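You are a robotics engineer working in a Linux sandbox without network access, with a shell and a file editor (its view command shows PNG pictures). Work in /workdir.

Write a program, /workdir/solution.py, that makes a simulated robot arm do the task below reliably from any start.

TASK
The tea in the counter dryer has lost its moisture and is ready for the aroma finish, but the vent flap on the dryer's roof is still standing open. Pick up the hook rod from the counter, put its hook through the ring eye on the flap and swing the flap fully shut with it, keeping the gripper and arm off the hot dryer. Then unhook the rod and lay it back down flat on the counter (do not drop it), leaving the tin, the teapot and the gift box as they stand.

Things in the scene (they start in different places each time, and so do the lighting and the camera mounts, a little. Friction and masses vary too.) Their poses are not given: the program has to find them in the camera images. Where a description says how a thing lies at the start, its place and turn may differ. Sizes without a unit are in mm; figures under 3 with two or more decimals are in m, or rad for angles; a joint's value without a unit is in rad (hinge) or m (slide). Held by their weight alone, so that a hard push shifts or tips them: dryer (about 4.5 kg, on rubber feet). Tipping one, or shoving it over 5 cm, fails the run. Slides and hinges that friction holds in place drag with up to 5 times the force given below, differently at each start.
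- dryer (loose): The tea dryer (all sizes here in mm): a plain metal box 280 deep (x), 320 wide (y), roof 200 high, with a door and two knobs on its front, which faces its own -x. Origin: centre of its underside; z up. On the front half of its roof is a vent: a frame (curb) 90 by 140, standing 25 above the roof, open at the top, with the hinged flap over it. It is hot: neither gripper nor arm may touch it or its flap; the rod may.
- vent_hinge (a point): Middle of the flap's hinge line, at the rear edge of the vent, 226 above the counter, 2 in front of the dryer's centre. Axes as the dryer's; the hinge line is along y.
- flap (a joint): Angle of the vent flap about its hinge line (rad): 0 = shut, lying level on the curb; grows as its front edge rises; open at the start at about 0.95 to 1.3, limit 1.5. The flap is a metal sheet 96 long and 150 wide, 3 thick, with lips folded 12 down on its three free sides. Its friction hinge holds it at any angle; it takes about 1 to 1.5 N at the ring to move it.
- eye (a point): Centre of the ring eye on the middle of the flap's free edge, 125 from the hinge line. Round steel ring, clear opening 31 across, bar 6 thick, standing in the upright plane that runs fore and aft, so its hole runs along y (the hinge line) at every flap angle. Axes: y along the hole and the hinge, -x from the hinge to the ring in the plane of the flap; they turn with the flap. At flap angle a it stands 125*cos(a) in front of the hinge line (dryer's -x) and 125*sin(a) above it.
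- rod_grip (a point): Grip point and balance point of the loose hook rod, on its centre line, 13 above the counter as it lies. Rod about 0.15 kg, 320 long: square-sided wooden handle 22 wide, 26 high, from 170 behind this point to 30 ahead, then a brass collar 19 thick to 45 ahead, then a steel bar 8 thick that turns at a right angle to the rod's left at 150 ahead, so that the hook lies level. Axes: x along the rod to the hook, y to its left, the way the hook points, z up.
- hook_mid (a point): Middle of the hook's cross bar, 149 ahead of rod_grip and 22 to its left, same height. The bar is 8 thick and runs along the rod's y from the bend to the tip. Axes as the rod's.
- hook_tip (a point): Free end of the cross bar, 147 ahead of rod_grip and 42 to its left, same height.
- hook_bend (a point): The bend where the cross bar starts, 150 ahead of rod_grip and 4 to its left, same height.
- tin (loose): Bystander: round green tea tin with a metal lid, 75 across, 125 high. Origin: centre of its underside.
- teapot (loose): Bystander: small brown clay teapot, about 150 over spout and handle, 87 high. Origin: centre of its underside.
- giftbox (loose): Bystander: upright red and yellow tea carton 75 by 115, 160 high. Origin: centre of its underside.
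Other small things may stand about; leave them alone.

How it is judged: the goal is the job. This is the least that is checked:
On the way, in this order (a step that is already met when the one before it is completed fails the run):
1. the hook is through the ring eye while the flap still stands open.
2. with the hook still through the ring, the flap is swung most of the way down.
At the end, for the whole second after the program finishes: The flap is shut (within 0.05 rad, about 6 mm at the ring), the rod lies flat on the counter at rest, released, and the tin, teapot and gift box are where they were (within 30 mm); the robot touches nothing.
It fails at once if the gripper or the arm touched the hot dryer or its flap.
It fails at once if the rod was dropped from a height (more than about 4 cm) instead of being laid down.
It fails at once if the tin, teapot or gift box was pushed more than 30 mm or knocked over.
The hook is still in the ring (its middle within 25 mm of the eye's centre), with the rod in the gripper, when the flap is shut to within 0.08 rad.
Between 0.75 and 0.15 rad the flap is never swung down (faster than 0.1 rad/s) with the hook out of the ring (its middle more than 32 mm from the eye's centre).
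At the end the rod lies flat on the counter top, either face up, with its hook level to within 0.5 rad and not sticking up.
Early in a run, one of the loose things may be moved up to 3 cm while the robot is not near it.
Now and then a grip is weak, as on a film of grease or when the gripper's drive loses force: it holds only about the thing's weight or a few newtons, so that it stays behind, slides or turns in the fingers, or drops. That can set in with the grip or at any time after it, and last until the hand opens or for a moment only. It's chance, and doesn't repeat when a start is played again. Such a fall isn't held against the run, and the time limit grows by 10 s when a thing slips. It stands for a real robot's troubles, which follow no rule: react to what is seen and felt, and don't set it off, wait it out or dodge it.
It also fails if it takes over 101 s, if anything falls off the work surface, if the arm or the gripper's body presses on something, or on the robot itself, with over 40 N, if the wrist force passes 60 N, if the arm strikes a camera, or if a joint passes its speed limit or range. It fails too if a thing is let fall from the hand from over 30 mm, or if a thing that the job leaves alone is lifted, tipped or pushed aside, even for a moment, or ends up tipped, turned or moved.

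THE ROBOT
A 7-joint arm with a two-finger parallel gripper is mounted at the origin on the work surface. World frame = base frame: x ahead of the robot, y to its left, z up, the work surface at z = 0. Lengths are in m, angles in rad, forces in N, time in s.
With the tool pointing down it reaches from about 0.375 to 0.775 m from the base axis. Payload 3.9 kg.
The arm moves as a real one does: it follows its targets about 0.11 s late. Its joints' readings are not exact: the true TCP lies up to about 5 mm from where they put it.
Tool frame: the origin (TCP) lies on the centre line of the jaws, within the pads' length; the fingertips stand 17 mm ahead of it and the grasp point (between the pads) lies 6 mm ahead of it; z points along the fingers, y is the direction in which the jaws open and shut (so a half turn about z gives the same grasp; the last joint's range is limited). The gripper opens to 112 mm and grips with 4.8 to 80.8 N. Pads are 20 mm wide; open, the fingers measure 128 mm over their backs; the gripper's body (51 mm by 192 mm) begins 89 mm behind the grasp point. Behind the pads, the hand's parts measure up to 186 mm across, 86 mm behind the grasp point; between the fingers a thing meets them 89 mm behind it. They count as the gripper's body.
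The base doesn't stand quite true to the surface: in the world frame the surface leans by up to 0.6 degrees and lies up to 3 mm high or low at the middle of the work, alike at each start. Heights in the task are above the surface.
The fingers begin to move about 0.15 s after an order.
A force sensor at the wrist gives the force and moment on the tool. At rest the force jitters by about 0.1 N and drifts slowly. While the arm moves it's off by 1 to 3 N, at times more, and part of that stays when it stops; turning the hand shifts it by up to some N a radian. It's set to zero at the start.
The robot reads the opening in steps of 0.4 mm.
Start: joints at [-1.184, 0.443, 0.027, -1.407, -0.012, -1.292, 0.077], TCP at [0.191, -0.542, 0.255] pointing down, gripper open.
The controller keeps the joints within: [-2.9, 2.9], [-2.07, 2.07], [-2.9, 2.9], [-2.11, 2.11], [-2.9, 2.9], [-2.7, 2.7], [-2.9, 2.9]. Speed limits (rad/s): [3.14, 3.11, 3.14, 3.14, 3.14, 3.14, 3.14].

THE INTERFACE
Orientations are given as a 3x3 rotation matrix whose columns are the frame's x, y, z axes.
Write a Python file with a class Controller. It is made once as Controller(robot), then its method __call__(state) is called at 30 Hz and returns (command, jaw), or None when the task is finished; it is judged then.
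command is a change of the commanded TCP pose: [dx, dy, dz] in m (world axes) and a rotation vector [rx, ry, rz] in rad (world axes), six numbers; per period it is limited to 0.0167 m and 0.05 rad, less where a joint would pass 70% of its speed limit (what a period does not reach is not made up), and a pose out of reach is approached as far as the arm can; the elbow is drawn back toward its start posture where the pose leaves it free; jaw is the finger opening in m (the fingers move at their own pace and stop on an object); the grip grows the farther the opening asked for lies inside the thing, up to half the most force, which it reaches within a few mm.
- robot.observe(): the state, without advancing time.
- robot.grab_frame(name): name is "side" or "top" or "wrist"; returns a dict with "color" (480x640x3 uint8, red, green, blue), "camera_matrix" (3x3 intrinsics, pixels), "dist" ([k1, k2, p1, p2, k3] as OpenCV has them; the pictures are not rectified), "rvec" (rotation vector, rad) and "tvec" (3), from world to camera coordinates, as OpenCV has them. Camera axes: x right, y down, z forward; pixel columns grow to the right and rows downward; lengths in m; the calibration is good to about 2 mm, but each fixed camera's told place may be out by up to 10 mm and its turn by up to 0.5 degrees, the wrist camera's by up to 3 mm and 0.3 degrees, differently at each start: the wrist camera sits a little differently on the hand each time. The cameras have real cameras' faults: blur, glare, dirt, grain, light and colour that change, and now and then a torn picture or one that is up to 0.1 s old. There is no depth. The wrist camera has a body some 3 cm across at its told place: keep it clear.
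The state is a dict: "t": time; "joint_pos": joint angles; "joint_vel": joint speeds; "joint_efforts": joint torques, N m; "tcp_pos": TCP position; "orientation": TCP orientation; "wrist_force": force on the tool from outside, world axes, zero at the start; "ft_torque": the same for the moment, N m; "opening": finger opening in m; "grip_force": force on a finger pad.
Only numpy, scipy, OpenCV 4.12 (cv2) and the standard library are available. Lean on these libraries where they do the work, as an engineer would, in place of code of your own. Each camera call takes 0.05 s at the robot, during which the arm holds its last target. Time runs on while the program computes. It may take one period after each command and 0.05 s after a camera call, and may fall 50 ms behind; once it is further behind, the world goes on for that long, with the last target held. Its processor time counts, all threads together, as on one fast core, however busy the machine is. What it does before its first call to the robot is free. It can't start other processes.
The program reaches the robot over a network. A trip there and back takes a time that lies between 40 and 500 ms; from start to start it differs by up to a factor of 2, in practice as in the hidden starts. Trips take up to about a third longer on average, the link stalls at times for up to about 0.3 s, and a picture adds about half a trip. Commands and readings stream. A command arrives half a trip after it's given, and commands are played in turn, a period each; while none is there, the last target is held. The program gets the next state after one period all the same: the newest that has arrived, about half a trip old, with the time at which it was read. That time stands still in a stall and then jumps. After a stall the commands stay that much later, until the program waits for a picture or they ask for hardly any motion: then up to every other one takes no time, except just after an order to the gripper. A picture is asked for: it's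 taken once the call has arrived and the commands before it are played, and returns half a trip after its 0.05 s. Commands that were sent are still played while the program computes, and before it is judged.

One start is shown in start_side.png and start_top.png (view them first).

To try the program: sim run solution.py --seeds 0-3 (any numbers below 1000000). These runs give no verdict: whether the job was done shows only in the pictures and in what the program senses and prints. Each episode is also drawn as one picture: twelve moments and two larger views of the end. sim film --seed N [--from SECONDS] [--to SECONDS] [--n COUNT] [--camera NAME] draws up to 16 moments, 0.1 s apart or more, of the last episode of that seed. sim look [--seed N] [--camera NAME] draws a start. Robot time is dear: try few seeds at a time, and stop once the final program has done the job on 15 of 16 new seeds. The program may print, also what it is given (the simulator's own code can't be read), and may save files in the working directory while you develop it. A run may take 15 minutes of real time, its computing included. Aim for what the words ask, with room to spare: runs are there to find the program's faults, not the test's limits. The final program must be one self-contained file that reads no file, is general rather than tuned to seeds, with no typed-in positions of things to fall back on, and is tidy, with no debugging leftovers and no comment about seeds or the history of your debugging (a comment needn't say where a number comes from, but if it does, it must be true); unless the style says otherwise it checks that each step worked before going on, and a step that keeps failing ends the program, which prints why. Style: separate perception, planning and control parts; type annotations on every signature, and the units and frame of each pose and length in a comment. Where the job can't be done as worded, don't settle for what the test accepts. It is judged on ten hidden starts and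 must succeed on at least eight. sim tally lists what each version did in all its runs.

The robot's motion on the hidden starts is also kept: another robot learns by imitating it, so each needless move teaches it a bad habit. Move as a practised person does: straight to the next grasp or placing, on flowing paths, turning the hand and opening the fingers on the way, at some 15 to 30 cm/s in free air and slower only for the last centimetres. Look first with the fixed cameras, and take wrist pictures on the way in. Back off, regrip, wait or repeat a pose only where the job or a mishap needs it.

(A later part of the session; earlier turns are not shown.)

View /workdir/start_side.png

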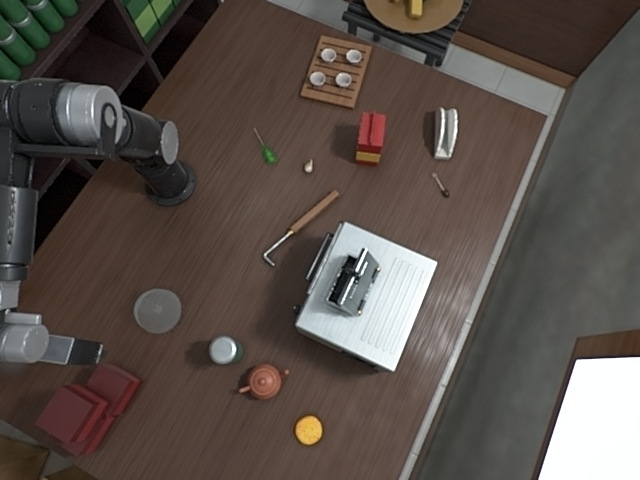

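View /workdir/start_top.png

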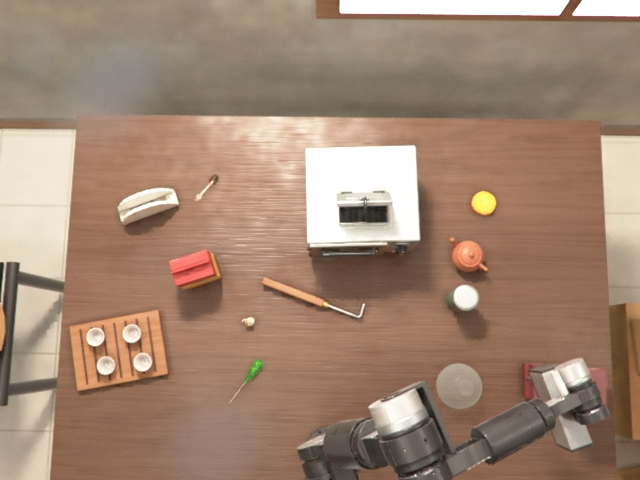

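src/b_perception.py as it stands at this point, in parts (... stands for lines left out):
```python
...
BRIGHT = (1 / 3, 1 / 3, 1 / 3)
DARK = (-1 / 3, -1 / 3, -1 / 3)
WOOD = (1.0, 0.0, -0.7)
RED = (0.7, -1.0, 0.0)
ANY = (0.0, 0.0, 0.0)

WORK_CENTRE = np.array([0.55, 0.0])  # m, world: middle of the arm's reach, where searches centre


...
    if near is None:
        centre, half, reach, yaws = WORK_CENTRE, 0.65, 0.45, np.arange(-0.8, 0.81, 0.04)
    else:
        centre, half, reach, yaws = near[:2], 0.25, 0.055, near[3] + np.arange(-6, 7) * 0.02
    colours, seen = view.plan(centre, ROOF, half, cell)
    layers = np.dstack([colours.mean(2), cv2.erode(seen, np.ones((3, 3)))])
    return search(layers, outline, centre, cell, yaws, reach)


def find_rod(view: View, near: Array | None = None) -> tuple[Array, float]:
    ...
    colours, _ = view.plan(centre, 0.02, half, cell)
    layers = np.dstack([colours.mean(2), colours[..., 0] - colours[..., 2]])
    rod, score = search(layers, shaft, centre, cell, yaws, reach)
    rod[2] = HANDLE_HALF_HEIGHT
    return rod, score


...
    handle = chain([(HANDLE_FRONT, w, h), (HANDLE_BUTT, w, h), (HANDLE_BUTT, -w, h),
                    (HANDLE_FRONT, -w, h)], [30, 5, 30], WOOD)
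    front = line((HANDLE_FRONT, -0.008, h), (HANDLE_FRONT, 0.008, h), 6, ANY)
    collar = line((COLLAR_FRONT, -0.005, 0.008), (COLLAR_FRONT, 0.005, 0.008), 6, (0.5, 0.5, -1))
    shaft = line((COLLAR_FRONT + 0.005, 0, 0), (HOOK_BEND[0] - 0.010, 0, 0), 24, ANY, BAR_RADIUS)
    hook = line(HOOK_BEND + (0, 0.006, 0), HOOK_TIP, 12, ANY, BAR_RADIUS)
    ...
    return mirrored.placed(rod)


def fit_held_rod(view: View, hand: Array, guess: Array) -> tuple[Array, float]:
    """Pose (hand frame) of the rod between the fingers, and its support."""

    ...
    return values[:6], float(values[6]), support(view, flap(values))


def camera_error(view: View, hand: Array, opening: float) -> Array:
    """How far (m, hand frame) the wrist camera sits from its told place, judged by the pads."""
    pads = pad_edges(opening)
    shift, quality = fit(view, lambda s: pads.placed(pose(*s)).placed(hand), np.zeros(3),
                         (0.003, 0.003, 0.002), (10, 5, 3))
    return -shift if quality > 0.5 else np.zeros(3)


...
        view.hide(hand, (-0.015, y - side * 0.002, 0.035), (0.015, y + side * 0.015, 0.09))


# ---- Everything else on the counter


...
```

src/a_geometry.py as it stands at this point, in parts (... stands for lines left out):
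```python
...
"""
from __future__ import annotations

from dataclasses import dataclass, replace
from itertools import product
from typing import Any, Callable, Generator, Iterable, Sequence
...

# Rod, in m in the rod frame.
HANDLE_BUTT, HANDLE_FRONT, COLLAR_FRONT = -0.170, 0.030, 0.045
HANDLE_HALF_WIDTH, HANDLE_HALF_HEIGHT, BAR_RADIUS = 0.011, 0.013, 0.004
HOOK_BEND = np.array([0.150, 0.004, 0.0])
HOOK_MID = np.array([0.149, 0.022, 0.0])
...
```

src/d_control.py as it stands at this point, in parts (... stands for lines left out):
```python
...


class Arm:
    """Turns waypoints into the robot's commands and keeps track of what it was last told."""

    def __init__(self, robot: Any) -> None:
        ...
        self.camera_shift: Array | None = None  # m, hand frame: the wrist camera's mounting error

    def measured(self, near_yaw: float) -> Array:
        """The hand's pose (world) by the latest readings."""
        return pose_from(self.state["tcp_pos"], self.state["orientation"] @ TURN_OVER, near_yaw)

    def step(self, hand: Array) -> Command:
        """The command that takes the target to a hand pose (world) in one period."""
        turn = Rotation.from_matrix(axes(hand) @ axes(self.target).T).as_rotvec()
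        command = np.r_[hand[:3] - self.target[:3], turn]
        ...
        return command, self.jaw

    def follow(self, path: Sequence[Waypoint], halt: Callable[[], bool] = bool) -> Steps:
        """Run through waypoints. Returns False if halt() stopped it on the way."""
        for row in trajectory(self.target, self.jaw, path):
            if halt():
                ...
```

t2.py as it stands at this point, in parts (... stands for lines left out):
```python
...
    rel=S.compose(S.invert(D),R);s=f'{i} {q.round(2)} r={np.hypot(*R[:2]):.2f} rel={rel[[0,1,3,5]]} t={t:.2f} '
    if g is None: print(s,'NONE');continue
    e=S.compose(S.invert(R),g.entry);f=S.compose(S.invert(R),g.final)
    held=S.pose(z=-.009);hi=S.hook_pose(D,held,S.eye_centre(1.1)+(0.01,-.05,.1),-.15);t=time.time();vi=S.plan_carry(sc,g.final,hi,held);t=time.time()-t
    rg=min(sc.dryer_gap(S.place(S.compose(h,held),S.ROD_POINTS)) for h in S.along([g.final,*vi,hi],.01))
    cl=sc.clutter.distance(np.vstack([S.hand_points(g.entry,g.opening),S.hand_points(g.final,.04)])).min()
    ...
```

```bash
cd /workdir; python3 - <<'E'
from ed import *
s=open(B).read()
a=s.index("def fit_held_rod");b=s.index("def camera_error")
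s=s[:a]+'''def fit_dryer(view: View, rough: Array, reaches: Sequence[float]) -> tuple[Array, float]:
    """Pose (world) of the dryer, at the height of the rough one, and its support."""
    return fit(view, DRYER_EDGES.placed, rough, (0.01, 0.01, 0, 0.02, 0, 0), reaches)


def fit_flap(view: View, dryer: Array, reaches: Sequence[float]) -> tuple[Array, float, float]:
    """The dryer's refined pose (world), the flap's angle (rad) and the flap's support."""

    def flap(values: Array) -> Edges:
        return FLAP_EDGES.placed(flap_frame(values[6])).placed(values)

    angles = np.arange(0.0, 1.5, 0.025)
    angle = angles[np.argmax([support(view, flap(np.r_[dryer, a]), reaches[-1]) for a in angles])]
    values, _ = fit(view, lambda v: flap(v) + dryer_edges(v[7]).placed(v),
                    np.r_[dryer, angle, 0.002], (0.003, 0.003, 0.001, 0.01, 0, 0, 0.03, 0.002),
                    reaches)
    return values[:6], float(values[6]), support(view, flap(values))


def rod_shift(view: View, hand: Array, held: Array) -> tuple[float, float]:
    """How far (m) the brass collar shows ahead of where the rod's pose (hand frame) puts it.

    Also returns the collar's contrast in grey levels. A rod that slides or turns in the fingers
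    shifts its collar in the picture.
    """
    shifts = np.arange(-0.035, 0.035, 0.00025)
    x, y = np.meshgrid(shifts, np.linspace(-0.004, 0.004, 9))
    level = compose(hand, np.r_[held[:4], 0, 0])

    def brass(ahead: float) -> Array:
        top = np.dstack([x + ahead, y, np.full_like(x, COLLAR_RADIUS)])
        return view.colours(view.project(place(level, top))).mean(0) @ BRASS

    front = brass(COLLAR_FRONT - 0.001) - brass(COLLAR_FRONT + 0.001)
    body = np.mean([brass(ahead) for ahead in np.arange(0.032, 0.044, 0.002)], axis=0)
    contrast = body - np.maximum(brass(COLLAR_FRONT + 0.004), brass(HANDLE_FRONT - 0.005))
    best = np.argmax(front + contrast)
    return float(shifts[best]), float(contrast[best])


'''+s[b:]
s=s.replace("RED = (0.7","BRASS = (0.0, 1.0, -1.0)\nRED = (0.7").replace("6, (0.5, 0.5, -1))","6, BRASS)")
s=s.replace("near[3] + np.arange(-6, 7) * 0.02","near[3] + np.arange(-3, 4) * 0.02")
s=s.replace('''    return search(layers, outline, centre, cell, yaws, reach)
''','''    dryer, score = search(layers, outline, centre, cell, yaws, reach)
    dryer[2] = 0.0 if near is None else near[2]
    return dryer, score
''').replace("    rod[2] = HANDLE_HALF_HEIGHT\n","    rod[2] = HANDLE_HALF_HEIGHT if near is None else near[2]\n")
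s=s.replace('''# ---- Everything else''','''def hide_held_rod(view: View, rod: Array) -> None:
    """Mask the rod, at a pose (world) in the hand, out of a wrist picture."""
    view.hide(rod, (-0.05, -0.014, -0.013), (COLLAR_FRONT + 0.002, 0.014, 0.013))
    view.hide(rod, (COLLAR_FRONT, -0.006, -0.004), (HOOK_BEND[0], 0.006, 0.004))


# ---- Everything else''')
open(B,'w').write(s)
sub(A,"HANDLE_HALF_WIDTH, HANDLE_HALF_HEIGHT, BAR_RADIUS = 0.011, 0.013, 0.004","HANDLE_HALF_WIDTH, HANDLE_HALF_HEIGHT = 0.011, 0.013\nCOLLAR_RADIUS, BAR_RADIUS = 0.0095, 0.004")
s=open(C).read()
a=s.index("def hover_pose");b=s.index("def plan_carry")
s=s[:a]+'''def hover_pose(scene: Scene, yaw: float) -> Array:
    """Upright hand pose (world) at a yaw (rad), from which the wrist camera sees the whole rod
    and, if the dryer is near, the edge of its roof."""
    out, distance = scene.outward(scene.rod[:3])
    x, y, _ = scene.rod[:3] + out * (max(distance - 0.03, 0.08) - distance)
    return pose(x, y, HOVER_HEIGHT, yaw)


'''+s[b:]
a=s.index("def trajectory")
s=s[:a]+'''def look_pose(dryer: Array, held: Array, angle: float) -> Array:
    """Hand pose (world) above the ring at a flap angle (rad), with the ring in the wrist's view."""
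    return hook_pose(dryer, held, eye_centre(angle) + (0.03, -hook_side(held) * ASIDE, 0.10))


def swing_pitch(scene: Scene, held: Array) -> float:
    """The steepest pitch (rad) at which the rod can point up at the ring of the shut flap.

    The pads resist only about 4 N across the hook before the rod pivots between them, and the
    flap may drag with more. A rod that points up at the ring draws it down by its length instead.
    """
    for pitch in np.arange(-0.4, HOOKING_PITCH - 0.01, 0.05):
        hand = hook_pose(scene.dryer, held, eye_centre(0.0) - (0, 0, 0.025), pitch)
        rod = place(compose(hand, held), ROD_POINTS)
        if reachable(hand, spare=0.04) and scene.clutter.distance(rod).min() > 0.025:
            return float(pitch)
    return HOOKING_PITCH


def swing_pose(dryer: Array, held: Array, angle: float, last_pitch: float) -> Array:
    """Hand pose (world) with the hook on the ring's arc at an angle (rad) about the hinge."""
    pitch = np.interp(angle, (0.0, 0.9), (last_pitch, HOOKING_PITCH))
    return hook_pose(dryer, held, eye_centre(angle), pitch)


def pressed_pose(dryer: Array, held: Array, hand: Array) -> Array:
    """The hand pose (world) moved down and back further than the shut ring can let it go."""
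    length = HOOK_MID[0] - held[0] + RING_PLAY + 0.008
    slope = np.array([np.cos(PULL_SLOPE), 0, np.sin(PULL_SLOPE)])
    grip = place(invert(dryer), place(hand, (0, 0, held[2])))
    return moved(hand, axes(dryer) @ ((eye_centre(0.0) - length * slope - grip) * (1, 0, 1)))


def plan_lay_down(scene: Scene, rest: Array, held: Array) -> Array:
    """Hand pose (world) that lays the rod where the hand pose `rest` took it from.

    If the rod has pivoted in the hand, the hand leans to match as far as there is room;
    the counter levels the rest.
    """
    for share in (1.0, 0.5):
        hand = rest + pose(pitch=-share * held[4], z=PAD_HALF * abs(share * held[4]))
        if reachable(hand) and scene.crowding(hand_points(hand, RELEASE_JAW)) < 0.5:
            return hand
    return rest


'''+s[a:]
open(C,'w').write(s)
sub(C,"spot: Vector, pitch: float = 0.0)","spot: Vector, pitch: float = HOOKING_PITCH)")
sub(C,"TRAVEL_HEIGHT = 0.26  # m, world: TCP and rod pass over the dryer's roof and the bystanders","HOVER_HEIGHT = 0.32  # m, world: TCP height of the look at the rod, well above the roof")
sub(C,"TIP_GAP = 0.0055","TIP_GAP = 0.006")
sub(C,"FINGER_SLACK = 0.004","FINGER_SLACK = 0.0045")
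sub(C,"GRASP_JAW = 0.060  # m, opening for a plain grasp and for letting go","GRASP_JAW, RELEASE_JAW = 0.060, 0.046  # m, openings for a plain grasp and for letting go")
sub(C,"FAST, NEAR, SLOW = 0.28, 0.15, 0.06  # m/s","""HOOKING_PITCH = -0.15  # rad, of the rod as it enters the ring: pointing up a little
ASIDE = 0.047  # m, from the ring to the hook's middle before it enters
PULL_SLOPE = 0.55  # rad, steepest the rod can hang from the shut ring and clear the door handle

FAST, SWING, SLOW = 0.28, 0.12, 0.06  # m/s""")
sub(C,"[TURN_ARM] * 3, 0.3]","[TURN_ARM] * 3, 0.8]")
sub(C,'''    def outward(self, point: Array) -> Array:
        """Level unit vector (world) from the nearest part of the dryer toward a point (m, world)."""''','''    def outward(self, point: Array) -> tuple[Array, float]:
        """Level direction (world) and distance (m) from the dryer's wall to a point (m, world)."""''')
sub(C,'''        away = away / np.linalg.norm(away) if away.any() else np.array([-1.0, 0.0])
        return axes(self.dryer) @ np.r_[away, 0.0]''','''        distance = float(np.linalg.norm(away))
        return axes(self.dryer) @ (np.r_[away / distance, 0] if distance else (-1, 0, 0)), distance''')
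sub(C,"scene.outward(centre) @","scene.outward(centre)[0] @")
sub(C,"out = scene.outward(low[:3])","out, _ = scene.outward(low[:3])")
sub(C,"passed = [hand_points(h, opening) for h in (above, (above + near) / 2, near)]","passed = [hand_points(h, opening)\n                      for h in along([hover_pose(scene, above[3]), above, near, entry], 0.05)]")
sub(C,"product((0.0, 0.025, 0.05, 0.08), (0.19, 0.28), (0.0, 0.05, 0.1))","product((0.0, 0.025, 0.05, 0.08), (0.16, 0.22, 0.3), (0, 0.05, 0.1))")
sub(C,"min(rise, high[2] - low[2])))","rise))")
sub(C,'''    for effort, vias in sorted(options''','''    for effort, vias in sorted(options''')
E
cat > src/d_control.py <<'E'
# ======================================================================================
# Control
# ======================================================================================

FIRM_JAW, LIGHT_JAW = 0.0, 0.0205  # m, openings asked for to hold the handle firmly or lightly
SETTLE = 0.2  # s, for the arm to catch up with its target before a wrist picture
LAST_START = 78.0  # s, after which there is no time for another go
ATTEMPTS = 5


class Setback(Exception):
    """A step did not work, but another go may."""


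class Stuck(Exception):
    """The job cannot go on."""


class Arm:
    """Turns waypoints into the robot's commands and keeps track of what it was last told."""

    def __init__(self, robot: Any) -> None:
        self.robot = robot
        self.states: deque[dict[str, Any]] = deque([robot.observe()], maxlen=5)
        x, y, _ = self.state["tcp_pos"]
        self.target = pose(yaw=np.arctan2(y, x))  # hand pose, world
        self.target = self.measured()
        self.jaw = float(self.state["opening"])  # m
        self.camera_shift: Array | None = None  # m, hand frame: the wrist camera's mounting error
        self.delay = 0.5  # s, from a command to the reading that shows its effect

    @property
    def state(self) -> dict[str, Any]:
        """The latest readings."""
        return self.states[-1]

    def measured(self) -> Array:
        """The hand's pose (world) by the latest readings."""
        rotation = self.state["orientation"] @ TURN_OVER
        return pose_from(self.state["tcp_pos"], rotation, self.target[3])

    def force(self) -> Array:
        """The force on the hand (N, world), with its jitter filtered out."""
        return np.median([state["wrist_force"] for state in self.states], axis=0)

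    def bump(self, limit: float) -> Callable[[], bool]:
        """A test of whether the force has changed by more than a limit (N) since now."""
        before = self.force()
        return lambda: bool(np.linalg.norm(self.force() - before) > limit)

    def arrived(self) -> bool:
        """Whether the readings have caught up with the target."""
        return bool(np.linalg.norm(self.state["tcp_pos"] - self.target[:3]) < 0.005)

    def empty(self) -> bool:
        """Whether the fingers have closed on nothing."""
        return self.state["opening"] < BAR_RADIUS

    def grip_failing(self) -> bool:
        """Whether the fingers have lost the handle or most of their force."""
        return (self.state["opening"] < 1.6 * HANDLE_HALF_WIDTH
                or max(state["grip_force"] for state in self.states) < 20)

    def step(self, hand: Array) -> Command:
        """The command that takes the target to a hand pose (world) in one period."""
        turn = Rotation.from_matrix(axes(hand) @ axes(self.target).T).as_rotvec()
        command = np.r_[hand[:3] - self.target[:3], turn]
        self.target = hand.copy()
        return command, self.jaw

    def follow(self, path: Sequence[Waypoint], halt: Callable[[], bool] = bool) -> Steps:
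        """Run through waypoints. Returns False if halt() stopped it on the way."""
        for row in trajectory(self.target, self.jaw, path):
            if halt():
                return False
            self.jaw = float(row[6])
            yield self.step(row[:6])
        return True

    def wait(self, seconds: float, until: Callable[[], bool] = bool) -> Steps:
        """Hold still for a time (s) or until a condition holds. Returns whether it does."""
        for _ in range(round(seconds / PERIOD)):
            if until():
                break
            yield self.step(self.target)
        return until()

    def view(self, camera: str) -> View:
        """A picture from the named camera. The time it takes shows the link's delay."""
        asked = self.state["t"]
        view = View(self.robot.grab_frame(camera))
        self.states.append(self.robot.observe())
        self.delay = float(np.clip((self.delay + self.state["t"] - asked) / 2, 0.25, 0.9))
        return view

    def wrist_view(self) -> View:
        """A wrist picture with the gripper masked out, taken at rest.

        The target becomes the hand's pose in it, as the arm lags behind near a joint limit.
        """
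        view = self.view("wrist")
        self.target = hand_of(view, self.target[3])
        if self.camera_shift is None and self.state["opening"] > RELEASE_JAW:
            self.camera_shift = camera_error(view, self.target, self.state["opening"])
        if self.camera_shift is not None:
            view.centre = view.centre + axes(self.target) @ self.camera_shift
        hide_hand(view, self.target, self.state["opening"])
        return view


E
cat > src/e_task.py <<'E'
class Task:
    """The job as a sequence of checked steps; each step yields the robot's commands."""

    def __init__(self, arm: Arm) -> None:
        self.arm = arm
        self.home = arm.target.copy()  # hand pose (world) that hides nothing from the fixed cameras
        self.scene: Scene
        self.rest = pose()  # hand pose (world) in which the rod was taken from the counter
        self.held: Array | None = None  # the rod's pose in the hand frame, while it is held
        self.route: list[Array] | None = None  # hand poses (world) back down to self.rest
        self.flap_angle = 1.12  # rad: midway through its open range until it has been seen
        self.drag = 7.5  # N, the flap's drag at the ring: the most it can be until it is felt
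        self.shut = False
        self.dropped = False

    def run(self) -> Steps:
        """The whole job, with another go after a setback."""
        try:
            self.survey()
            for _ in range(ATTEMPTS):
                if (yield from self.attempt()):
                    print("Done: the flap is shut and the rod lies on the counter.")
                    return
                if self.arm.state["t"] > LAST_START:
                    break
            raise Stuck("the setbacks above used up the attempts or the time")
        except Stuck as reason:
            print(f"Stopped: {reason}.")

    def attempt(self) -> Steps:
        """One go, ending with an empty hand. Returns whether the job is done."""
        try:
            if self.dropped:
                yield from self.find_dropped_rod()
                if self.shut:
                    return True
            yield from self.pick_up()
            yield from self.shut_flap()
        except Setback as setback:
            print(f"Setback at {self.arm.state['t']:.1f} s: {setback}.")
        if self.held is not None:
            yield from self.lay_down()
        return self.shut and not self.dropped

    # ---- Looking

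    def survey(self) -> None:
        """Find the dryer, the rod and the clutter with the fixed cameras."""
        for camera in ("top", "top", "side"):
            view = self.arm.view(camera)
            dryer, dryer_score = find_dryer(view)
            rod, rod_score = find_rod(view)
            if dryer_score > 0.45 and rod_score > 0.55:
                dryer, _ = fit_dryer(view, dryer, COARSE)
                rod, _ = fit_lying_rod(view, rod, COARSE, 0.0)
                self.scene = Scene(dryer, rod, find_clutter(view, dryer, rod))
                return
        raise Stuck("the fixed cameras do not show both the dryer and the rod")

    def find_dropped_rod(self) -> Steps:
        """Find the rod anew, moving out of the cameras' way only if the arm hides it."""
        arm = self.arm
        for parked in (False, True):
            if parked:
                up = np.r_[arm.target[:2], max(arm.target[2], HOVER_HEIGHT), arm.target[3], 0, 0]
                yield from arm.follow([Waypoint(up, blend=0.05), Waypoint(self.home)])
            for camera in ("side", "top"):
                view = arm.view(camera)
                rod, score = find_rod(view)
                if score > 0.65 and self.scene.outward(rod[:3])[1] > 0:
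                    self.scene.rod, _ = fit_lying_rod(view, rod, COARSE, 0.0)
                    self.dropped = False
                    return
        raise Stuck("the dropped rod is not to be seen lying on the counter")

    def look_at_rod(self) -> None:
        """Measure the rod, and the dryer if it shows, from above: either may have been moved."""
        scene = self.scene
        for _ in range(2):
            view = self.arm.wrist_view()
            rough, score = find_rod(view, scene.rod)
            rod, quality = fit_lying_rod(view, rough, FINE, 0.004)
            if score > 0.45 and quality > 0.6:
                break
        else:
            self.dropped = True
            raise Setback("the rod is not where it was seen")
        rough, score = find_dryer(view, scene.dryer)
        rough[2] = rod[2] - HANDLE_HALF_HEIGHT
        dryer, quality = fit_dryer(view, rough, FINE)
        scene.rod = rod
        scene.dryer = dryer if score > 0.06 and quality > 0.6 else np.r_[
            scene.dryer[:2], rough[2], scene.dryer[3:]]

    def look_at_flap(self) -> None:
        """Check that the rod has kept its place in the hand, and measure the dryer and its flap."""
        for _ in range(3):
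            view, hand = self.arm.wrist_view(), self.arm.target
            shift, _ = rod_shift(view, hand, self.held)
            hide_held_rod(view, compose(hand, self.held))
            dryer, roof_quality = fit_dryer(view, find_dryer(view, self.scene.dryer)[0], FINE)
            dryer, angle, flap_quality = fit_flap(view, dryer, FINE[1:])
            if abs(shift) < 0.0015 and roof_quality > 0.5 and flap_quality > 0.35:
                self.scene.dryer, self.flap_angle = dryer, angle
                return
        raise Setback("the rod has slipped in the fingers" if abs(shift) >= 0.0015
                      else "the flap does not show clearly")

    def flap_angle_from_side(self) -> float:
        """The flap's angle (rad) as the side camera sees it, good to about 0.1."""
        view = self.arm.view("side")
        dryer, _ = fit_dryer(view, find_dryer(view, self.scene.dryer)[0], COARSE)
        return fit_flap(view, dryer, (2.0, 1.5))[1]

    # ---- Picking up

    def grasp_plan(self) -> Grasp:
        """A grasp for the scene as it is known now."""
        grasp = plan_grasp(self.scene)
        if grasp is None:
            raise Stuck("the rod cannot be reached without touching the dryer")
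        return grasp

    def pick_up(self) -> Steps:
        """Take the rod at its balance point, first dragging it out if the dryer is in the way."""
        arm = self.arm
        for _ in range(3):
            rough = plan_grasp(self.scene)
            hover = hover_pose(self.scene, rough.above[3] if rough else arm.target[3])
            path = [Waypoint(hover, jaw=rough.opening if rough else GRASP_JAW)]
            if arm.target[2] < ROOF + 0.04:
                up = np.r_[arm.target[:2], ROOF + 0.08, arm.target[3], 0, 0]
                path.insert(0, Waypoint(up, blend=0.05))
            yield from arm.follow(path)
            yield from arm.wait(SETTLE)
            self.look_at_rod()
            grasp = self.grasp_plan()
            yield from self.close_on_rod(grasp)
            if grasp.spot == 0:
                yield from self.check_grip()
                return
            yield from self.let_go()
        raise Setback("the rod did not come away from the dryer")

    def close_on_rod(self, grasp: Grasp) -> Steps:
        """Go down beside the rod and close the fingers on it."""
        arm, scene = self.arm, self.scene
        bumped = arm.bump(12)
        path = [Waypoint(grasp.above, jaw=grasp.opening, blend=0.05),
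                Waypoint(grasp.near, blend=0.012)]
        fix = np.zeros(3)
        if grasp.tight:
            yield from arm.follow(path, bumped)
            yield from arm.wait(SETTLE)
            rod, quality = fit(arm.wrist_view(), turned_rod_edges, scene.rod,
                               (0.003, 0.003, 0.002, 0.01, 0, 0), (10, 5, 3))
            if quality > 0.5:
                fix = place(rod, (grasp.spot, 0, 0)) - place(scene.rod, (grasp.spot, 0, 0))
                scene.dryer = moved(scene.dryer, fix)
            path = [Waypoint(moved(0.8 * grasp.near + 0.2 * grasp.entry, fix), SLOW, blend=0.004)]
        final = moved(grasp.final, fix)
        path += [Waypoint(moved(grasp.entry, fix), SLOW), Waypoint(final, 1.5 * SLOW, CAGE_JAW)]
        if not (yield from arm.follow(path, bumped)):
            yield from arm.follow([Waypoint(grasp.near, SLOW, blend=0.01), Waypoint(grasp.above)])
            raise Setback("the hand met something on its way to the rod")
        centre = place(final, (-grasp.spot, 0, -GRASP_HEIGHT))
        scene.rod = pose(*centre, yaw=final[3], roll=scene.rod[5])
        arm.jaw = FIRM_JAW
        yield from arm.wait(0.4)

    def check_grip(self) -> Steps:
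        """Check that the handle is firmly held, and measure where it lies in the hand."""
        arm = self.arm
        for _ in range(2):
            view = arm.wrist_view()
            held = pose(z=self.scene.rod[2] - arm.target[2], roll=self.scene.rod[5])
            held[0], contrast = rod_shift(view, arm.target, held)
            if contrast > 3:
                break
        firm = yield from arm.wait(0.6, lambda: not arm.grip_failing())
        if not firm or abs(arm.state["opening"] - 2 * HANDLE_HALF_WIDTH) > 0.0025:
            yield from self.let_go()
            raise Setback("the fingers did not get a firm, square hold of the handle")
        self.held, self.rest = held, arm.target.copy()

    def let_go(self) -> Steps:
        """Open the fingers, and check that they have."""
        arm = self.arm
        arm.jaw, self.held = RELEASE_JAW, None
        if not (yield from arm.wait(2.5, lambda: arm.state["opening"] > 2.5 * HANDLE_HALF_WIDTH)):
            raise Stuck("the fingers do not open")

    # ---- Shutting the flap

    def shut_flap(self) -> Steps:
        """Carry the rod to the flap, hook the ring, swing it shut and unhook."""
        arm = self.arm
        look = look_pose(self.scene.dryer, self.held, self.flap_angle)
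        vias = plan_carry(self.scene, self.rest, look, self.held)
        path = [Waypoint(hand, blend=0.08) for hand in (*vias, look)]
        if not (yield from arm.follow(path, arm.grip_failing)):
            self.route = [via for via in vias[::-1] if via[2] < arm.target[2] - 0.01]
            raise Setback("the grip gave way while carrying")
        self.route = None
        yield from arm.wait(SETTLE)
        self.look_at_flap()
        yield from self.hook_ring()
        stop_felt = yield from self.swing()
        yield from self.unhook()
        if not stop_felt:
            raise Setback("the flap was not felt to reach its stop")
        if self.flap_angle_from_side() > 0.4 and (angle := self.flap_angle_from_side()) > 0.4:
            self.flap_angle = angle
            raise Setback("the flap is still open")
        self.shut = True

    def hook_ring(self) -> Steps:
        """Come down beside the ring and slide the hook through it."""
        arm, dryer = self.arm, self.scene.dryer
        through = swing_pose(dryer, self.held, self.flap_angle, swing_pitch(self.scene, self.held))
        across = hook_side(self.held) * axes(dryer)[:, 1]
        beside = moved(through, -ASIDE * across)
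        free = arm.force()

        def blocked() -> bool:
            return (free - arm.force()) @ across > 4.5 or arm.grip_failing()

        path = [Waypoint(beside, blend=0.012), Waypoint(through, SLOW)]
        if (yield from arm.follow(path, blocked)):
            yield from arm.wait(arm.delay + 0.2, lambda: arm.arrived() or blocked())
        if blocked():
            yield from arm.follow([Waypoint(beside, SLOW, blend=0.01),
                                   Waypoint(moved(beside, -0.08 * axes(dryer)[:, 0]))])
            raise Setback("the hook did not pass through the ring")

    def swing(self) -> Steps:
        """Draw the ring down its arc, then press on until the flap's stop is felt.

        Leaves the hook slack in the ring. Returns whether the stop was felt.
        """
        arm, dryer, held = self.arm, self.scene.dryer, self.held
        pitch, free = swing_pitch(self.scene, held), arm.force()
        lead = RING_PLAY / EYE_ARM  # rad by which the hook runs ahead of the flap
        drags: list[float] = []
        stop = np.zeros(3)  # N, dryer frame: the load when the stop was felt

        def ended() -> bool:
            load = (arm.force() - free) @ axes(dryer)
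            hook = place(invert(dryer), place(compose(arm.measured(), held), HOOK_MID)) - HINGE
            angle = np.arctan2(hook[2], -hook[0]) + lead
            if 0.25 < angle < self.flap_angle - 0.2:
                drags.append(load @ (np.sin(angle), 0, np.cos(angle)))
                self.drag = max(float(np.median(drags)), 1.0)
            if angle < -0.015 and load[2] > self.drag + 1.3 or angle < 0.05 and load[2] > 12:
                stop[:] = load
            return bool(stop.any() or np.linalg.norm(load) > 28 or arm.grip_failing())

        def arc(start: float, end: float) -> list[Waypoint]:
            angles = np.linspace(start, end, int(abs(end - start) / 0.1) + 2)[1:]
            return [Waypoint(swing_pose(dryer, held, a, pitch), SWING, blend=0.01) for a in angles]

        path = arc(self.flap_angle, -lead)
        pressed = pressed_pose(dryer, held, path[-1].hand)
        creep = np.linalg.norm(pressed - path[-1].hand) / (6 * arm.delay)
        path[-1] = replace(path[-1], speed=SLOW, blend=0.002)
        if (yield from arm.follow([*path, Waypoint(pressed, creep)], ended)):
            yield from arm.wait(arm.delay, ended)

        if stop.any():
            # The ring pushes the hook toward its own centre.
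            slack = 0.85 * RING_PLAY * stop * (1, 0, 1) / np.hypot(stop[0], stop[2])
            self.slack = moved(arm.target, axes(dryer) @ slack)
            sag = place(dryer, eye_centre(0.0)) - place(compose(self.slack, held), HOOK_MID)
            self.held = held + pose(pitch=-max(sag @ axes(self.slack)[:, 2], 0) / HOOK_MID[0])
            self.flap_angle = 0.0
            return True
        hook = place(invert(dryer), place(compose(arm.target, held), HOOK_MID)) - HINGE
        self.flap_angle = min(self.flap_angle_from_side(), self.flap_angle)
        if not arm.empty():
            yield from arm.follow(arc(np.arctan2(hook[2], -hook[0]), self.flap_angle), arm.bump(25))
        self.slack = arm.target
        return False

    def unhook(self) -> Steps:
        """Slide the hook out of the ring and draw it back from the dryer."""
        back, across, _ = axes(self.scene.dryer).T
        beside = moved(self.slack, -ASIDE * hook_side(self.held) * across)
        clear = moved(beside, -0.05 * back + (0, 0, 0.015))
        path = [Waypoint(self.slack, SLOW, blend=0.003), Waypoint(beside, 1.5 * SLOW, blend=0.012),
                Waypoint(clear)]
        before = self.arm.force()
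        if not (yield from self.arm.follow(path, lambda: (self.arm.force() - before) @ across
                                           * hook_side(self.held) > 15)):
            raise Stuck("the hook is caught in the ring")

    # ---- Laying down

    def lay_down(self) -> Steps:
        """Lay the rod back where it was gripped, let go and lift the hand off it."""
        arm, scene, held = self.arm, self.scene, self.held
        low = plan_lay_down(scene, self.rest, held)
        vias = self.route
        if vias is None:
            vias = plan_carry(scene, low, arm.target, held)[::-1]
        # A light grip lets the rod settle on the counter instead of being pressed into it.
        path = [Waypoint(via, blend=0.08) for via in vias if via[2] > low[2] + 0.05]
        path += [Waypoint(moved(low, (0, 0, 0.03)), blend=0.012),
                 Waypoint(moved(low, (0, 0, 0.012)), SLOW, LIGHT_JAW, 0.003), Waypoint(low, SLOW / 2)]
        bumped = arm.bump(25)
        landed = yield from arm.follow(path, lambda: arm.empty() or bumped())
        if arm.empty():
            print(f"The rod slipped out of the hand at {arm.state['t']:.1f} s.")
            arm.jaw, self.held, self.dropped = GRASP_JAW, None, True
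            yield from arm.wait(0.5)
            return
        if not landed and arm.target[2] > low[2] + 0.02:
            raise Stuck("the rod met something before it was down")
        yield from self.let_go()
        scene.rod = compose(self.rest, np.r_[held[:4], 0, held[5]])
        if self.shut:
            yield from arm.follow([Waypoint(moved(arm.target, (0, 0, 0.05)))])


class Controller:
    """The robot's entry point: called with the state each period until it returns None."""

    def __init__(self, robot: Any) -> None:
        self.arm = Arm(robot)
        self.task = Task(self.arm)
        self.steps = self.task.run()

    def __call__(self, state: dict[str, Any]) -> Command | None:
        self.arm.states.append(state)
        return next(self.steps, None)
E
python3 - <<'E'
from ed import *
sub(A,"from dataclasses","from collections import deque\nfrom dataclasses")
sub(B,"WORK_CENTRE = np","COARSE, FINE = (3.0, 2.0), (7.0, 4.0, 2.5)  # pixels searched in turn in a fixed or a wrist picture\nWORK_CENTRE = np")
sub(B,'''def camera_error(view: View, hand: Array, opening: float) -> Array:
    """How far (m, hand frame) the wrist camera sits from its told place, judged by the pads."""''','''def camera_error(view: View, hand: Array, opening: float) -> Array | None:
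    """How far (m, hand frame) the wrist camera sits from its told place, if the pads show it."""''')
sub(B,"return -shift if quality > 0.5 else np.zeros(3)","return -shift if quality > 0.6 and np.linalg.norm(shift) < 0.0045 else None")
s=open('t2.py').read()
a=s.index("    held=S.pose");s=s[:a]+'''    held=S.pose(z=-.009);res=''
    p=S.swing_pitch(sc,held);un=S.moved(S.swing_pose(D,held,0,p),S.axes(D)@(-.05,-.047,.015))
    for hi in (S.look_pose(D,held,1.12),un):
        t=time.time();vi=S.plan_carry(sc,g.final,hi,held);t=time.time()-t
        tr=S.trajectory(g.final,0,[S.Waypoint(x,blend=.08) for x in vi+[hi]])[::2]
        rp=np.vstack([S.place(S.compose(h[:6],held),S.ROD_POINTS) for h in tr]);hp=np.vstack([S.hand_points(h[:6],.022) for h in tr])
        res+=f' | rod {sc.dryer_gap(rp):.3f} {sc.clutter.distance(rp).min():.3f} hand {sc.dryer_gap(hp):.3f} {sc.clutter.distance(hp).min():.3f} z {vi[2][2]:.2f} ret {np.linalg.norm(vi[1][:2]-g.final[:2]):.2f} T {len(tr)/15:.1f} {"" if all(S.reachable(h[:6]) for h in tr) else "UNR"} {t:.2f}'
    print(i,f'sp {g.spot} {"T" if g.tight else " "} gap {min(sc.dryer_gap(S.hand_points(h,w)) for h,w in((g.entry,g.opening),(g.near,g.opening),(g.final,.036))):.3f} tw {e[3]:.2f} ln {e[4]:.2f} dr {f[1]:.2f} p {p:.2f}',res)
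'''
open('t2.py','w').write(s)
E
python3 t2.py
```

```text
0 sp 0.0 T gap 0.018 tw -0.21 ln 0.40 dr -0.07 p -0.25  | rod 0.026 0.004 hand 0.023 0.032 z 0.32 ret 0.00 T 3.1  0.08 | rod 0.040 0.004 hand 0.023 0.032 z 0.24 ret 0.00 T 2.7  0.08
1 sp 0.0 T gap 0.022 tw 0.21 ln 0.55 dr 0.05 p -0.25  | rod 0.013 0.056 hand 0.022 0.125 z 0.24 ret 0.00 T 2.7  0.01 | rod 0.038 0.056 hand 0.022 0.125 z 0.18 ret 0.00 T 2.3  0.01
2 sp 0.0   gap 0.038 tw 0.00 ln -0.00 dr 0.00 p -0.30  | rod 0.020 0.063 hand 0.038 0.092 z 0.18 ret 0.00 T 3.1  0.01 | rod 0.023 0.067 hand 0.038 0.092 z 0.18 ret 0.00 T 2.9  0.01
3 sp 0.0   gap 0.026 tw 0.00 ln -0.00 dr -0.03 p -0.35  | rod 0.011 0.132 hand 0.026 0.148 z 0.18 ret 0.00 T 2.3  0.01 | rod 0.015 0.131 hand 0.026 0.148 z 0.18 ret 0.00 T 1.9  0.01
4 sp 0.0   gap 0.016 tw -0.00 ln -0.00 dr 0.05 p -0.25  | rod 0.026 0.114 hand 0.021 0.152 z 0.32 ret 0.00 T 2.8  0.01 | rod 0.032 0.090 hand 0.021 0.152 z 0.18 ret 0.00 T 2.3  0.01
5 sp 0.0 T gap 0.019 tw 0.21 ln 0.40 dr 0.05 p -0.35  | rod 0.015 0.052 hand 0.023 0.064 z 0.24 ret 0.00 T 2.7  0.01 | rod 0.037 0.052 hand 0.023 0.064 z 0.18 ret 0.00 T 2.4  0.01
6 sp 0.0 T gap 0.022 tw 0.21 ln -0.40 dr -0.08 p -0.25  | rod 0.017 0.061 hand 0.022 0.064 z 0.32 ret 0.00 T 3.5  0.02 | rod 0.024 0.041 hand 0.022 0.064 z 0.18 ret 0.00 T 3.2  0.01
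7 sp 0.0   gap 0.040 tw -0.00 ln -0.00 dr 0.00 p -0.35  | rod 0.007 0.165 hand 0.040 0.090 z 0.24 ret 0.05 T 2.3  0.03 | rod 0.007 0.165 hand 0.040 0.090 z 0.18 ret 0.05 T 1.7  0.02
8 sp 0.0   gap 0.021 tw -0.00 ln -0.00 dr 0.03 p -0.35  | rod 0.012 0.127 hand 0.021 0.080 z 0.32 ret 0.02 T 2.3  0.02 | rod 0.012 0.127 hand 0.021 0.080 z 0.24 ret 0.02 T 1.7  0.01
9 sp 0.0 T gap 0.017 tw -0.21 ln -0.40 dr 0.07 p -0.40  | rod 0.015 0.000 hand 0.022 0.058 z 0.24 ret 0.00 T 2.6  0.08 | rod 0.026 0.000 hand 0.022 0.058 z 0.18 ret 0.00 T 2.3  0.07
10 sp 0.0   gap 0.040 tw 0.00 ln -0.00 dr 0.00 p -0.40  | rod 0.025 0.115 hand 0.040 0.064 z 0.32 ret 0.00 T 2.5  0.01 | rod 0.027 0.075 hand 0.040 0.064 z 0.18 ret 0.00 T 1.9  0.01
11 sp 0.0   gap 0.040 tw 0.00 ln -0.00 dr 0.00 p -0.30  | rod 0.023 0.045 hand 0.040 0.032 z 0.18 ret 0.02 T 3.5  0.02 | rod 0.004 0.045 hand 0.040 0.040 z 0.18 ret 0.00 T 3.3  0.01
12 sp 0.0 T gap 0.024 tw 0.21 ln -0.40 dr -0.06 p -0.35  | rod 0.021 0.092 hand 0.024 0.136 z 0.18 ret 0.00 T 2.2  0.01 | rod 0.021 0.080 hand 0.024 0.136 z 0.24 ret 0.00 T 2.2  0.01
13 sp 0.0   gap 0.038 tw -0.00 ln -0.00 dr 0.00 p -0.30  | rod 0.014 0.080 hand 0.038 0.038 z 0.18 ret 0.03 T 3.1  0.02 | rod 0.014 0.068 hand 0.038 0.038 z 0.18 ret 0.03 T 2.9  0.02
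14 sp 0.0 T gap 0.010 tw -0.84 ln -0.55 dr 0.10 p -0.40  | rod 0.009 0.056 hand 0.024 0.077 z 0.24 ret 0.00 T 2.6  0.01 | rod 0.033 0.048 hand 0.024 0.077 z 0.18 ret 0.00 T 2.3  0.01
15 sp 0.0   gap 0.032 tw 0.00 ln -0.00 dr 0.00 p -0.40  | rod 0.015 0.145 hand 0.032 0.074 z 0.18 ret 0.00 T 2.2  0.01 | rod 0.023 0.065 hand 0.032 0.074 z 0.24 ret 0.00 T 2.2  0.01
16 sp 0.0   gap 0.021 tw 0.00 ln -0.00 dr -0.02 p -0.25  | rod 0.032 0.113 hand 0.021 0.082 z 0.18 ret 0.00 T 2.2  0.01 | rod 0.011 0.109 hand 0.021 0.082 z 0.18 ret 0.00 T 2.1  0.01
17 sp 0.0   gap 0.036 tw 0.00 ln -0.00 dr 0.00 p -0.40  | rod -0.005 0.161 hand 0.036 0.157 z 0.24 ret 0.08 T 2.3  0.04 | rod -0.005 0.164 hand 0.036 0.160 z 0.18 ret 0.05 T 1.5  0.02
18 sp 0.0   gap 0.024 tw -0.00 ln -0.00 dr -0.02 p -0.40  | rod 0.024 0.074 hand 0.024 0.164 z 0.18 ret 0.00 T 2.1  0.01 | rod 0.034 0.065 hand 0.024 0.095 z 0.24 ret 0.00 T 1.9  0.01
19 sp 0.0   gap 0.026 tw 0.00 ln -0.00 dr 0.02 p -0.35  | rod 0.011 0.175 hand 0.026 0.091 z 0.32 ret 0.00 T 2.3  0.01 | rod 0.025 0.175 hand 0.026 0.091 z 0.24 ret 0.00 T 1.9  0.01
20 sp 0.0   gap 0.040 tw 0.00 ln -0.00 dr 0.00 p -0.35  | rod 0.040 0.116 hand 0.040 0.174 z 0.18 ret 0.00 T 2.6  0.01 | rod 0.040 0.117 hand 0.040 0.174 z 0.18 ret 0.00 T 2.3  0.01
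21 sp -0.07 T gap 0.006 tw 0.84 ln -0.40 dr -0.09 p -0.35  | rod 0.020 0.000 hand 0.020 0.053 z 0.32 ret 0.00 T 3.0  0.09 | rod 0.026 0.000 hand 0.020 0.053 z 0.18 ret 0.00 T 2.6  0.08
22 sp 0.0   gap 0.040 tw 0.00 ln -0.00 dr 0.00 p -0.20  | rod 0.011 0.045 hand 0.040 0.108 z 0.18 ret 0.00 T 2.7  0.01 | rod 0.026 0.045 hand 0.040 0.108 z 0.18 ret 0.00 T 2.5  0.01
23 sp 0.0   gap 0.040 tw 0.00 ln -0.00 dr 0.00 p -0.40  | rod 0.023 0.043 hand 0.040 0.052 z 0.32 ret 0.00 T 2.5  0.01 | rod 0.018 0.043 hand 0.040 0.052 z 0.18 ret 0.00 T 2.1  0.01
24 sp 0.12 T gap 0.019 tw -0.21 ln 0.40 dr -0.09 p -0.20  | rod 0.040 0.072 hand 0.019 0.144 z 0.18 ret 0.00 T 2.7  0.01 | rod 0.029 0.072 hand 0.019 0.144 z 0.18 ret 0.00 T 2.4  0.01
25 sp 0.0   gap 0.040 tw 0.00 ln -0.00 dr -0.00 p -0.40  | rod 0.009 0.075 hand 0.040 0.041 z 0.32 ret 0.03 T 2.2  0.03 | rod 0.007 0.071 hand 0.040 0.041 z 0.18 ret 0.03 T 1.5  0.01
26 sp 0.0   gap 0.024 tw -0.00 ln -0.00 dr 0.02 p -0.40  | rod 0.011 0.080 hand 0.024 0.145 z 0.18 ret 0.00 T 2.7  0.01 | rod 0.033 0.060 hand 0.024 0.056 z 0.18 ret 0.00 T 2.5  0.01
27 sp 0.0   gap 0.040 tw -0.00 ln -0.00 dr 0.00 p -0.40  | rod 0.016 0.052 hand 0.022 0.077 z 0.18 ret 0.00 T 3.0  0.01 | rod 0.020 0.052 hand 0.040 0.077 z 0.18 ret 0.00 T 2.9  0.01
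28 sp 0.0   gap 0.040 tw 0.00 ln -0.00 dr 0.00 p -0.35  | rod 0.019 0.098 hand 0.040 0.095 z 0.18 ret 0.00 T 2.4  0.01 | rod 0.028 0.079 hand 0.040 0.095 z 0.24 ret 0.00 T 2.3  0.01
29 sp 0.0   gap 0.040 tw -0.00 ln -0.00 dr 0.00 p -0.20  | rod 0.026 0.011 hand 0.034 0.080 z 0.18 ret 0.00 T 2.5  0.03 | rod 0.026 0.013 hand 0.040 0.080 z 0.18 ret 0.00 T 2.5  0.03
30 sp 0.0 T gap 0.021 tw -0.42 ln -0.20 dr 0.06 p -0.25  | rod -0.007 0.036 hand 0.021 0.034 z 0.24 ret 0.00 T 3.7  0.16 | rod 0.012 0.036 hand 0.021 0.022 z 0.32 ret 0.03 T 3.9  0.12
31 sp 0.0 T gap 0.016 tw 0.00 ln -0.00 dr -0.05 p -0.35  | rod 0.012 0.032 hand 0.025 0.130 z 0.24 ret 0.00 T 2.4  0.01 | rod 0.017 0.032 hand 0.025 0.129 z 0.18 ret 0.00 T 2.0  0.01
32 sp 0.0 T gap 0.021 tw -0.21 ln -0.40 dr 0.08 p -0.35  | rod 0.019 0.124 hand 0.021 0.096 z 0.32 ret 0.00 T 2.5  0.01 | rod 0.018 0.124 hand 0.021 0.096 z 0.18 ret 0.00 T 2.1  0.01
33 sp 0.0   gap 0.026 tw 0.00 ln -0.00 dr 0.00 p -0.30  | rod 0.001 0.046 hand 0.027 0.063 z 0.24 ret 0.08 T 2.3  0.05 | rod 0.001 0.046 hand 0.027 0.063 z 0.18 ret 0.08 T 1.6  0.03
34 sp 0.0   gap 0.040 tw 0.00 ln -0.00 dr 0.00 p -0.30  | rod 0.005 0.072 hand 0.040 0.064 z 0.24 ret 0.05 T 2.5  0.03 | rod 0.005 0.072 hand 0.040 0.064 z 0.18 ret 0.05 T 1.9  0.02
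35 sp 0.0 T gap 0.018 tw 0.21 ln -0.55 dr -0.06 p -0.40  | rod 0.019 0.108 hand 0.018 0.161 z 0.32 ret 0.00 T 3.0  0.01 | rod 0.024 0.032 hand 0.018 0.032 z 0.18 ret 0.00 T 2.6  0.01
36 sp 0.0   gap 0.027 tw 0.00 ln -0.00 dr 0.00 p -0.35  | rod 0.011 0.040 hand 0.026 0.113 z 0.24 ret 0.02 T 2.9  0.03 | rod 0.012 0.040 hand 0.027 0.105 z 0.18 ret 0.02 T 2.8  0.02
37 sp 0.0   gap 0.040 tw 0.00 ln -0.00 dr 0.00 p -0.40  | rod 0.000 0.079 hand 0.040 0.122 z 0.32 ret 0.05 T 2.3  0.03 | rod 0.000 0.079 hand 0.040 0.097 z 0.18 ret 0.05 T 1.7  0.02
38 sp 0.0 T gap 0.019 tw 0.00 ln -0.00 dr 0.04 p -0.40  | rod 0.018 0.036 hand 0.019 0.072 z 0.24 ret 0.00 T 3.0  0.01 | rod 0.040 0.023 hand 0.019 0.072 z 0.18 ret 0.00 T 2.8  0.01
39 sp -0.14 T gap 0.018 tw 0.21 ln -0.55 dr -0.10 p -0.25  | rod 0.020 0.045 hand 0.024 0.056 z 0.32 ret 0.00 T 3.0  0.01 | rod 0.025 0.045 hand 0.024 0.056 z 0.18 ret 0.00 T 2.6  0.01
40 sp 0.0   gap 0.026 tw 0.00 ln -0.00 dr 0.02 p -0.35  | rod 0.017 0.057 hand 0.026 0.064 z 0.24 ret 0.00 T 2.7  0.01 | rod 0.040 0.057 hand 0.026 0.064 z 0.18 ret 0.00 T 2.5  0.01
41 sp 0.0 T gap 0.022 tw -0.84 ln -0.55 dr 0.07 p -0.35  | rod 0.017 0.084 hand 0.022 0.150 z 0.24 ret 0.00 T 3.1  0.01 | rod 0.040 0.079 hand 0.022 0.136 z 0.18 ret 0.00 T 2.9  0.01
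42 sp 0.0   gap 0.040 tw 0.00 ln -0.00 dr 0.00 p -0.35  | rod 0.013 0.024 hand 0.022 0.064 z 0.18 ret 0.00 T 2.9  0.01 | rod 0.018 0.024 hand 0.040 0.064 z 0.18 ret 0.00 T 2.8  0.01
43 sp 0.0 T gap 0.022 tw -0.21 ln 0.20 dr -0.05 p -0.25  | rod 0.016 0.060 hand 0.023 0.122 z 0.24 ret 0.00 T 2.9  0.01 | rod 0.036 0.040 hand 0.023 0.070 z 0.18 ret 0.00 T 2.5  0.01
44 sp 0.0   gap 0.040 tw 0.00 ln -0.00 dr 0.00 p -0.40  | rod -0.010 0.032 hand 0.026 0.064 z 0.32 ret 0.00 T 3.7  0.11 | rod 0.011 0.000 hand 0.029 0.064 z 0.24 ret 0.00 T 3.5  0.11
45 sp 0.0 T gap 0.023 tw -0.21 ln -0.40 dr 0.07 p -0.35  | rod 0.007 0.063 hand 0.023 0.064 z 0.24 ret 0.00 T 2.5  0.01 | rod 0.030 0.063 hand 0.023 0.064 z 0.18 ret 0.00 T 2.1  0.01
46 sp 0.0 T gap 0.017 tw -0.00 ln -0.00 dr -0.04 p -0.25  | rod 0.031 0.080 hand 0.017 0.028 z 0.18 ret 0.00 T 2.1  0.03 | rod 0.031 0.080 hand 0.017 0.028 z 0.24 ret 0.00 T 2.0  0.04
47 sp 0.0   gap 0.040 tw 0.00 ln -0.00 dr 0.00 p -0.35  | rod 0.011 0.122 hand 0.040 0.064 z 0.32 ret 0.00 T 2.3  0.01 | rod 0.015 0.080 hand 0.040 0.064 z 0.18 ret 0.00 T 1.7  0.01
48 sp 0.0   gap 0.040 tw 0.00 ln -0.00 dr 0.00 p -0.40  | rod 0.031 0.125 hand 0.040 0.093 z 0.18 ret 0.00 T 3.3  0.01 | rod 0.040 0.132 hand 0.040 0.093 z 0.18 ret 0.00 T 3.1  0.01
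49 sp 0.0 T gap 0.022 tw 0.21 ln -0.20 dr -0.07 p -0.30  | rod 0.032 0.132 hand 0.024 0.113 z 0.18 ret 0.00 T 2.2  0.01 | rod 0.036 0.132 hand 0.024 0.113 z 0.24 ret 0.00 T 1.9  0.01
50 sp 0.0   gap 0.028 tw 0.00 ln -0.00 dr 0.00 p -0.40  | rod -0.004 0.051 hand 0.028 0.088 z 0.24 ret 0.08 T 2.5  0.05 | rod -0.004 0.051 hand 0.028 0.088 z 0.18 ret 0.08 T 1.9  0.03
51 sp 0.0 T gap 0.005 tw 0.63 ln -0.20 dr -0.09 p -0.20  | rod 0.032 0.028 hand 0.021 0.077 z 0.18 ret 0.00 T 2.3  0.01 | rod 0.014 0.028 hand 0.021 0.077 z 0.18 ret 0.00 T 2.0  0.01
52 sp 0.0 T gap 0.021 tw 0.21 ln -0.20 dr -0.06 p -0.30  | rod 0.011 0.034 hand 0.026 0.064 z 0.32 ret 0.00 T 2.5  0.01 | rod 0.020 0.034 hand 0.026 0.064 z 0.18 ret 0.00 T 2.1  0.01
53 sp 0.0   gap 0.040 tw 0.00 ln -0.00 dr 0.00 p -0.40  | rod 0.010 0.054 hand 0.040 0.064 z 0.32 ret 0.00 T 3.8  0.02 | rod 0.013 0.039 hand 0.020 0.064 z 0.18 ret 0.00 T 3.5  0.01
54 sp -0.07 T gap 0.018 tw -0.84 ln -0.55 dr 0.09 p -0.35  | rod 0.007 0.040 hand 0.018 0.092 z 0.24 ret 0.00 T 2.5  0.01 | rod 0.030 0.040 hand 0.018 0.092 z 0.18 ret 0.00 T 2.1  0.01
55 sp 0.0 T gap 0.020 tw 0.21 ln -0.40 dr -0.09 p -0.40  | rod 0.026 0.134 hand 0.020 0.184 z 0.18 ret 0.00 T 2.2  0.01 | rod 0.034 0.092 hand 0.020 0.151 z 0.24 ret 0.00 T 1.9  0.01
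56 sp 0.0 T gap 0.013 tw -0.42 ln -0.40 dr 0.08 p -0.40  | rod 0.026 0.149 hand 0.020 0.064 z 0.32 ret 0.00 T 2.7  0.01 | rod 0.025 0.040 hand 0.020 0.052 z 0.24 ret 0.00 T 2.5  0.01
57 sp 0.0 T gap 0.019 tw 0.00 ln -0.00 dr -0.04 p -0.20  | rod 0.021 0.085 hand 0.019 0.014 z 0.18 ret 0.00 T 2.2  0.09 | rod 0.023 0.085 hand 0.019 0.014 z 0.24 ret 0.00 T 2.1  0.09
58 sp 0.0   gap 0.040 tw -0.00 ln -0.00 dr 0.00 p -0.30  | rod 0.015 0.086 hand 0.040 0.064 z 0.32 ret 0.02 T 2.6  0.02 | rod 0.015 0.086 hand 0.040 0.064 z 0.24 ret 0.02 T 2.2  0.02
59 sp 0.0 T gap 0.026 tw 0.42 ln 0.55 dr 0.07 p -0.35  | rod 0.015 0.038 hand 0.027 0.047 z 0.24 ret 0.00 T 2.8  0.01 | rod 0.040 0.038 hand 0.027 0.047 z 0.18 ret 0.00 T 2.5  0.01
60 sp 0.0   gap 0.040 tw 0.00 ln -0.00 dr -0.00 p -0.40  | rod -0.002 0.031 hand 0.016 0.115 z 0.32 ret 0.02 T 3.5  0.09 | rod -0.001 0.011 hand 0.037 0.039 z 0.24 ret 0.05 T 3.5  0.13
61 sp 0.0   gap 0.016 tw 0.00 ln -0.00 dr 0.04 p -0.25  | rod 0.005 0.020 hand 0.022 0.064 z 0.18 ret 0.00 T 2.7  0.01 | rod 0.011 0.020 hand 0.022 0.064 z 0.18 ret 0.00 T 2.5  0.01
62 sp 0.0   gap 0.024 tw -0.00 ln -0.00 dr 0.00 p -0.35  | rod -0.005 0.111 hand 0.024 0.109 z 0.24 ret 0.08 T 2.3  0.05 | rod -0.005 0.112 hand 0.024 0.109 z 0.18 ret 0.08 T 1.7  0.03
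63 sp 0.0   gap 0.021 tw -0.00 ln -0.00 dr 0.03 p -0.30  | rod 0.009 0.072 hand 0.021 0.142 z 0.24 ret 0.00 T 2.6  0.01 | rod 0.032 0.072 hand 0.021 0.142 z 0.18 ret 0.00 T 2.3  0.01
```

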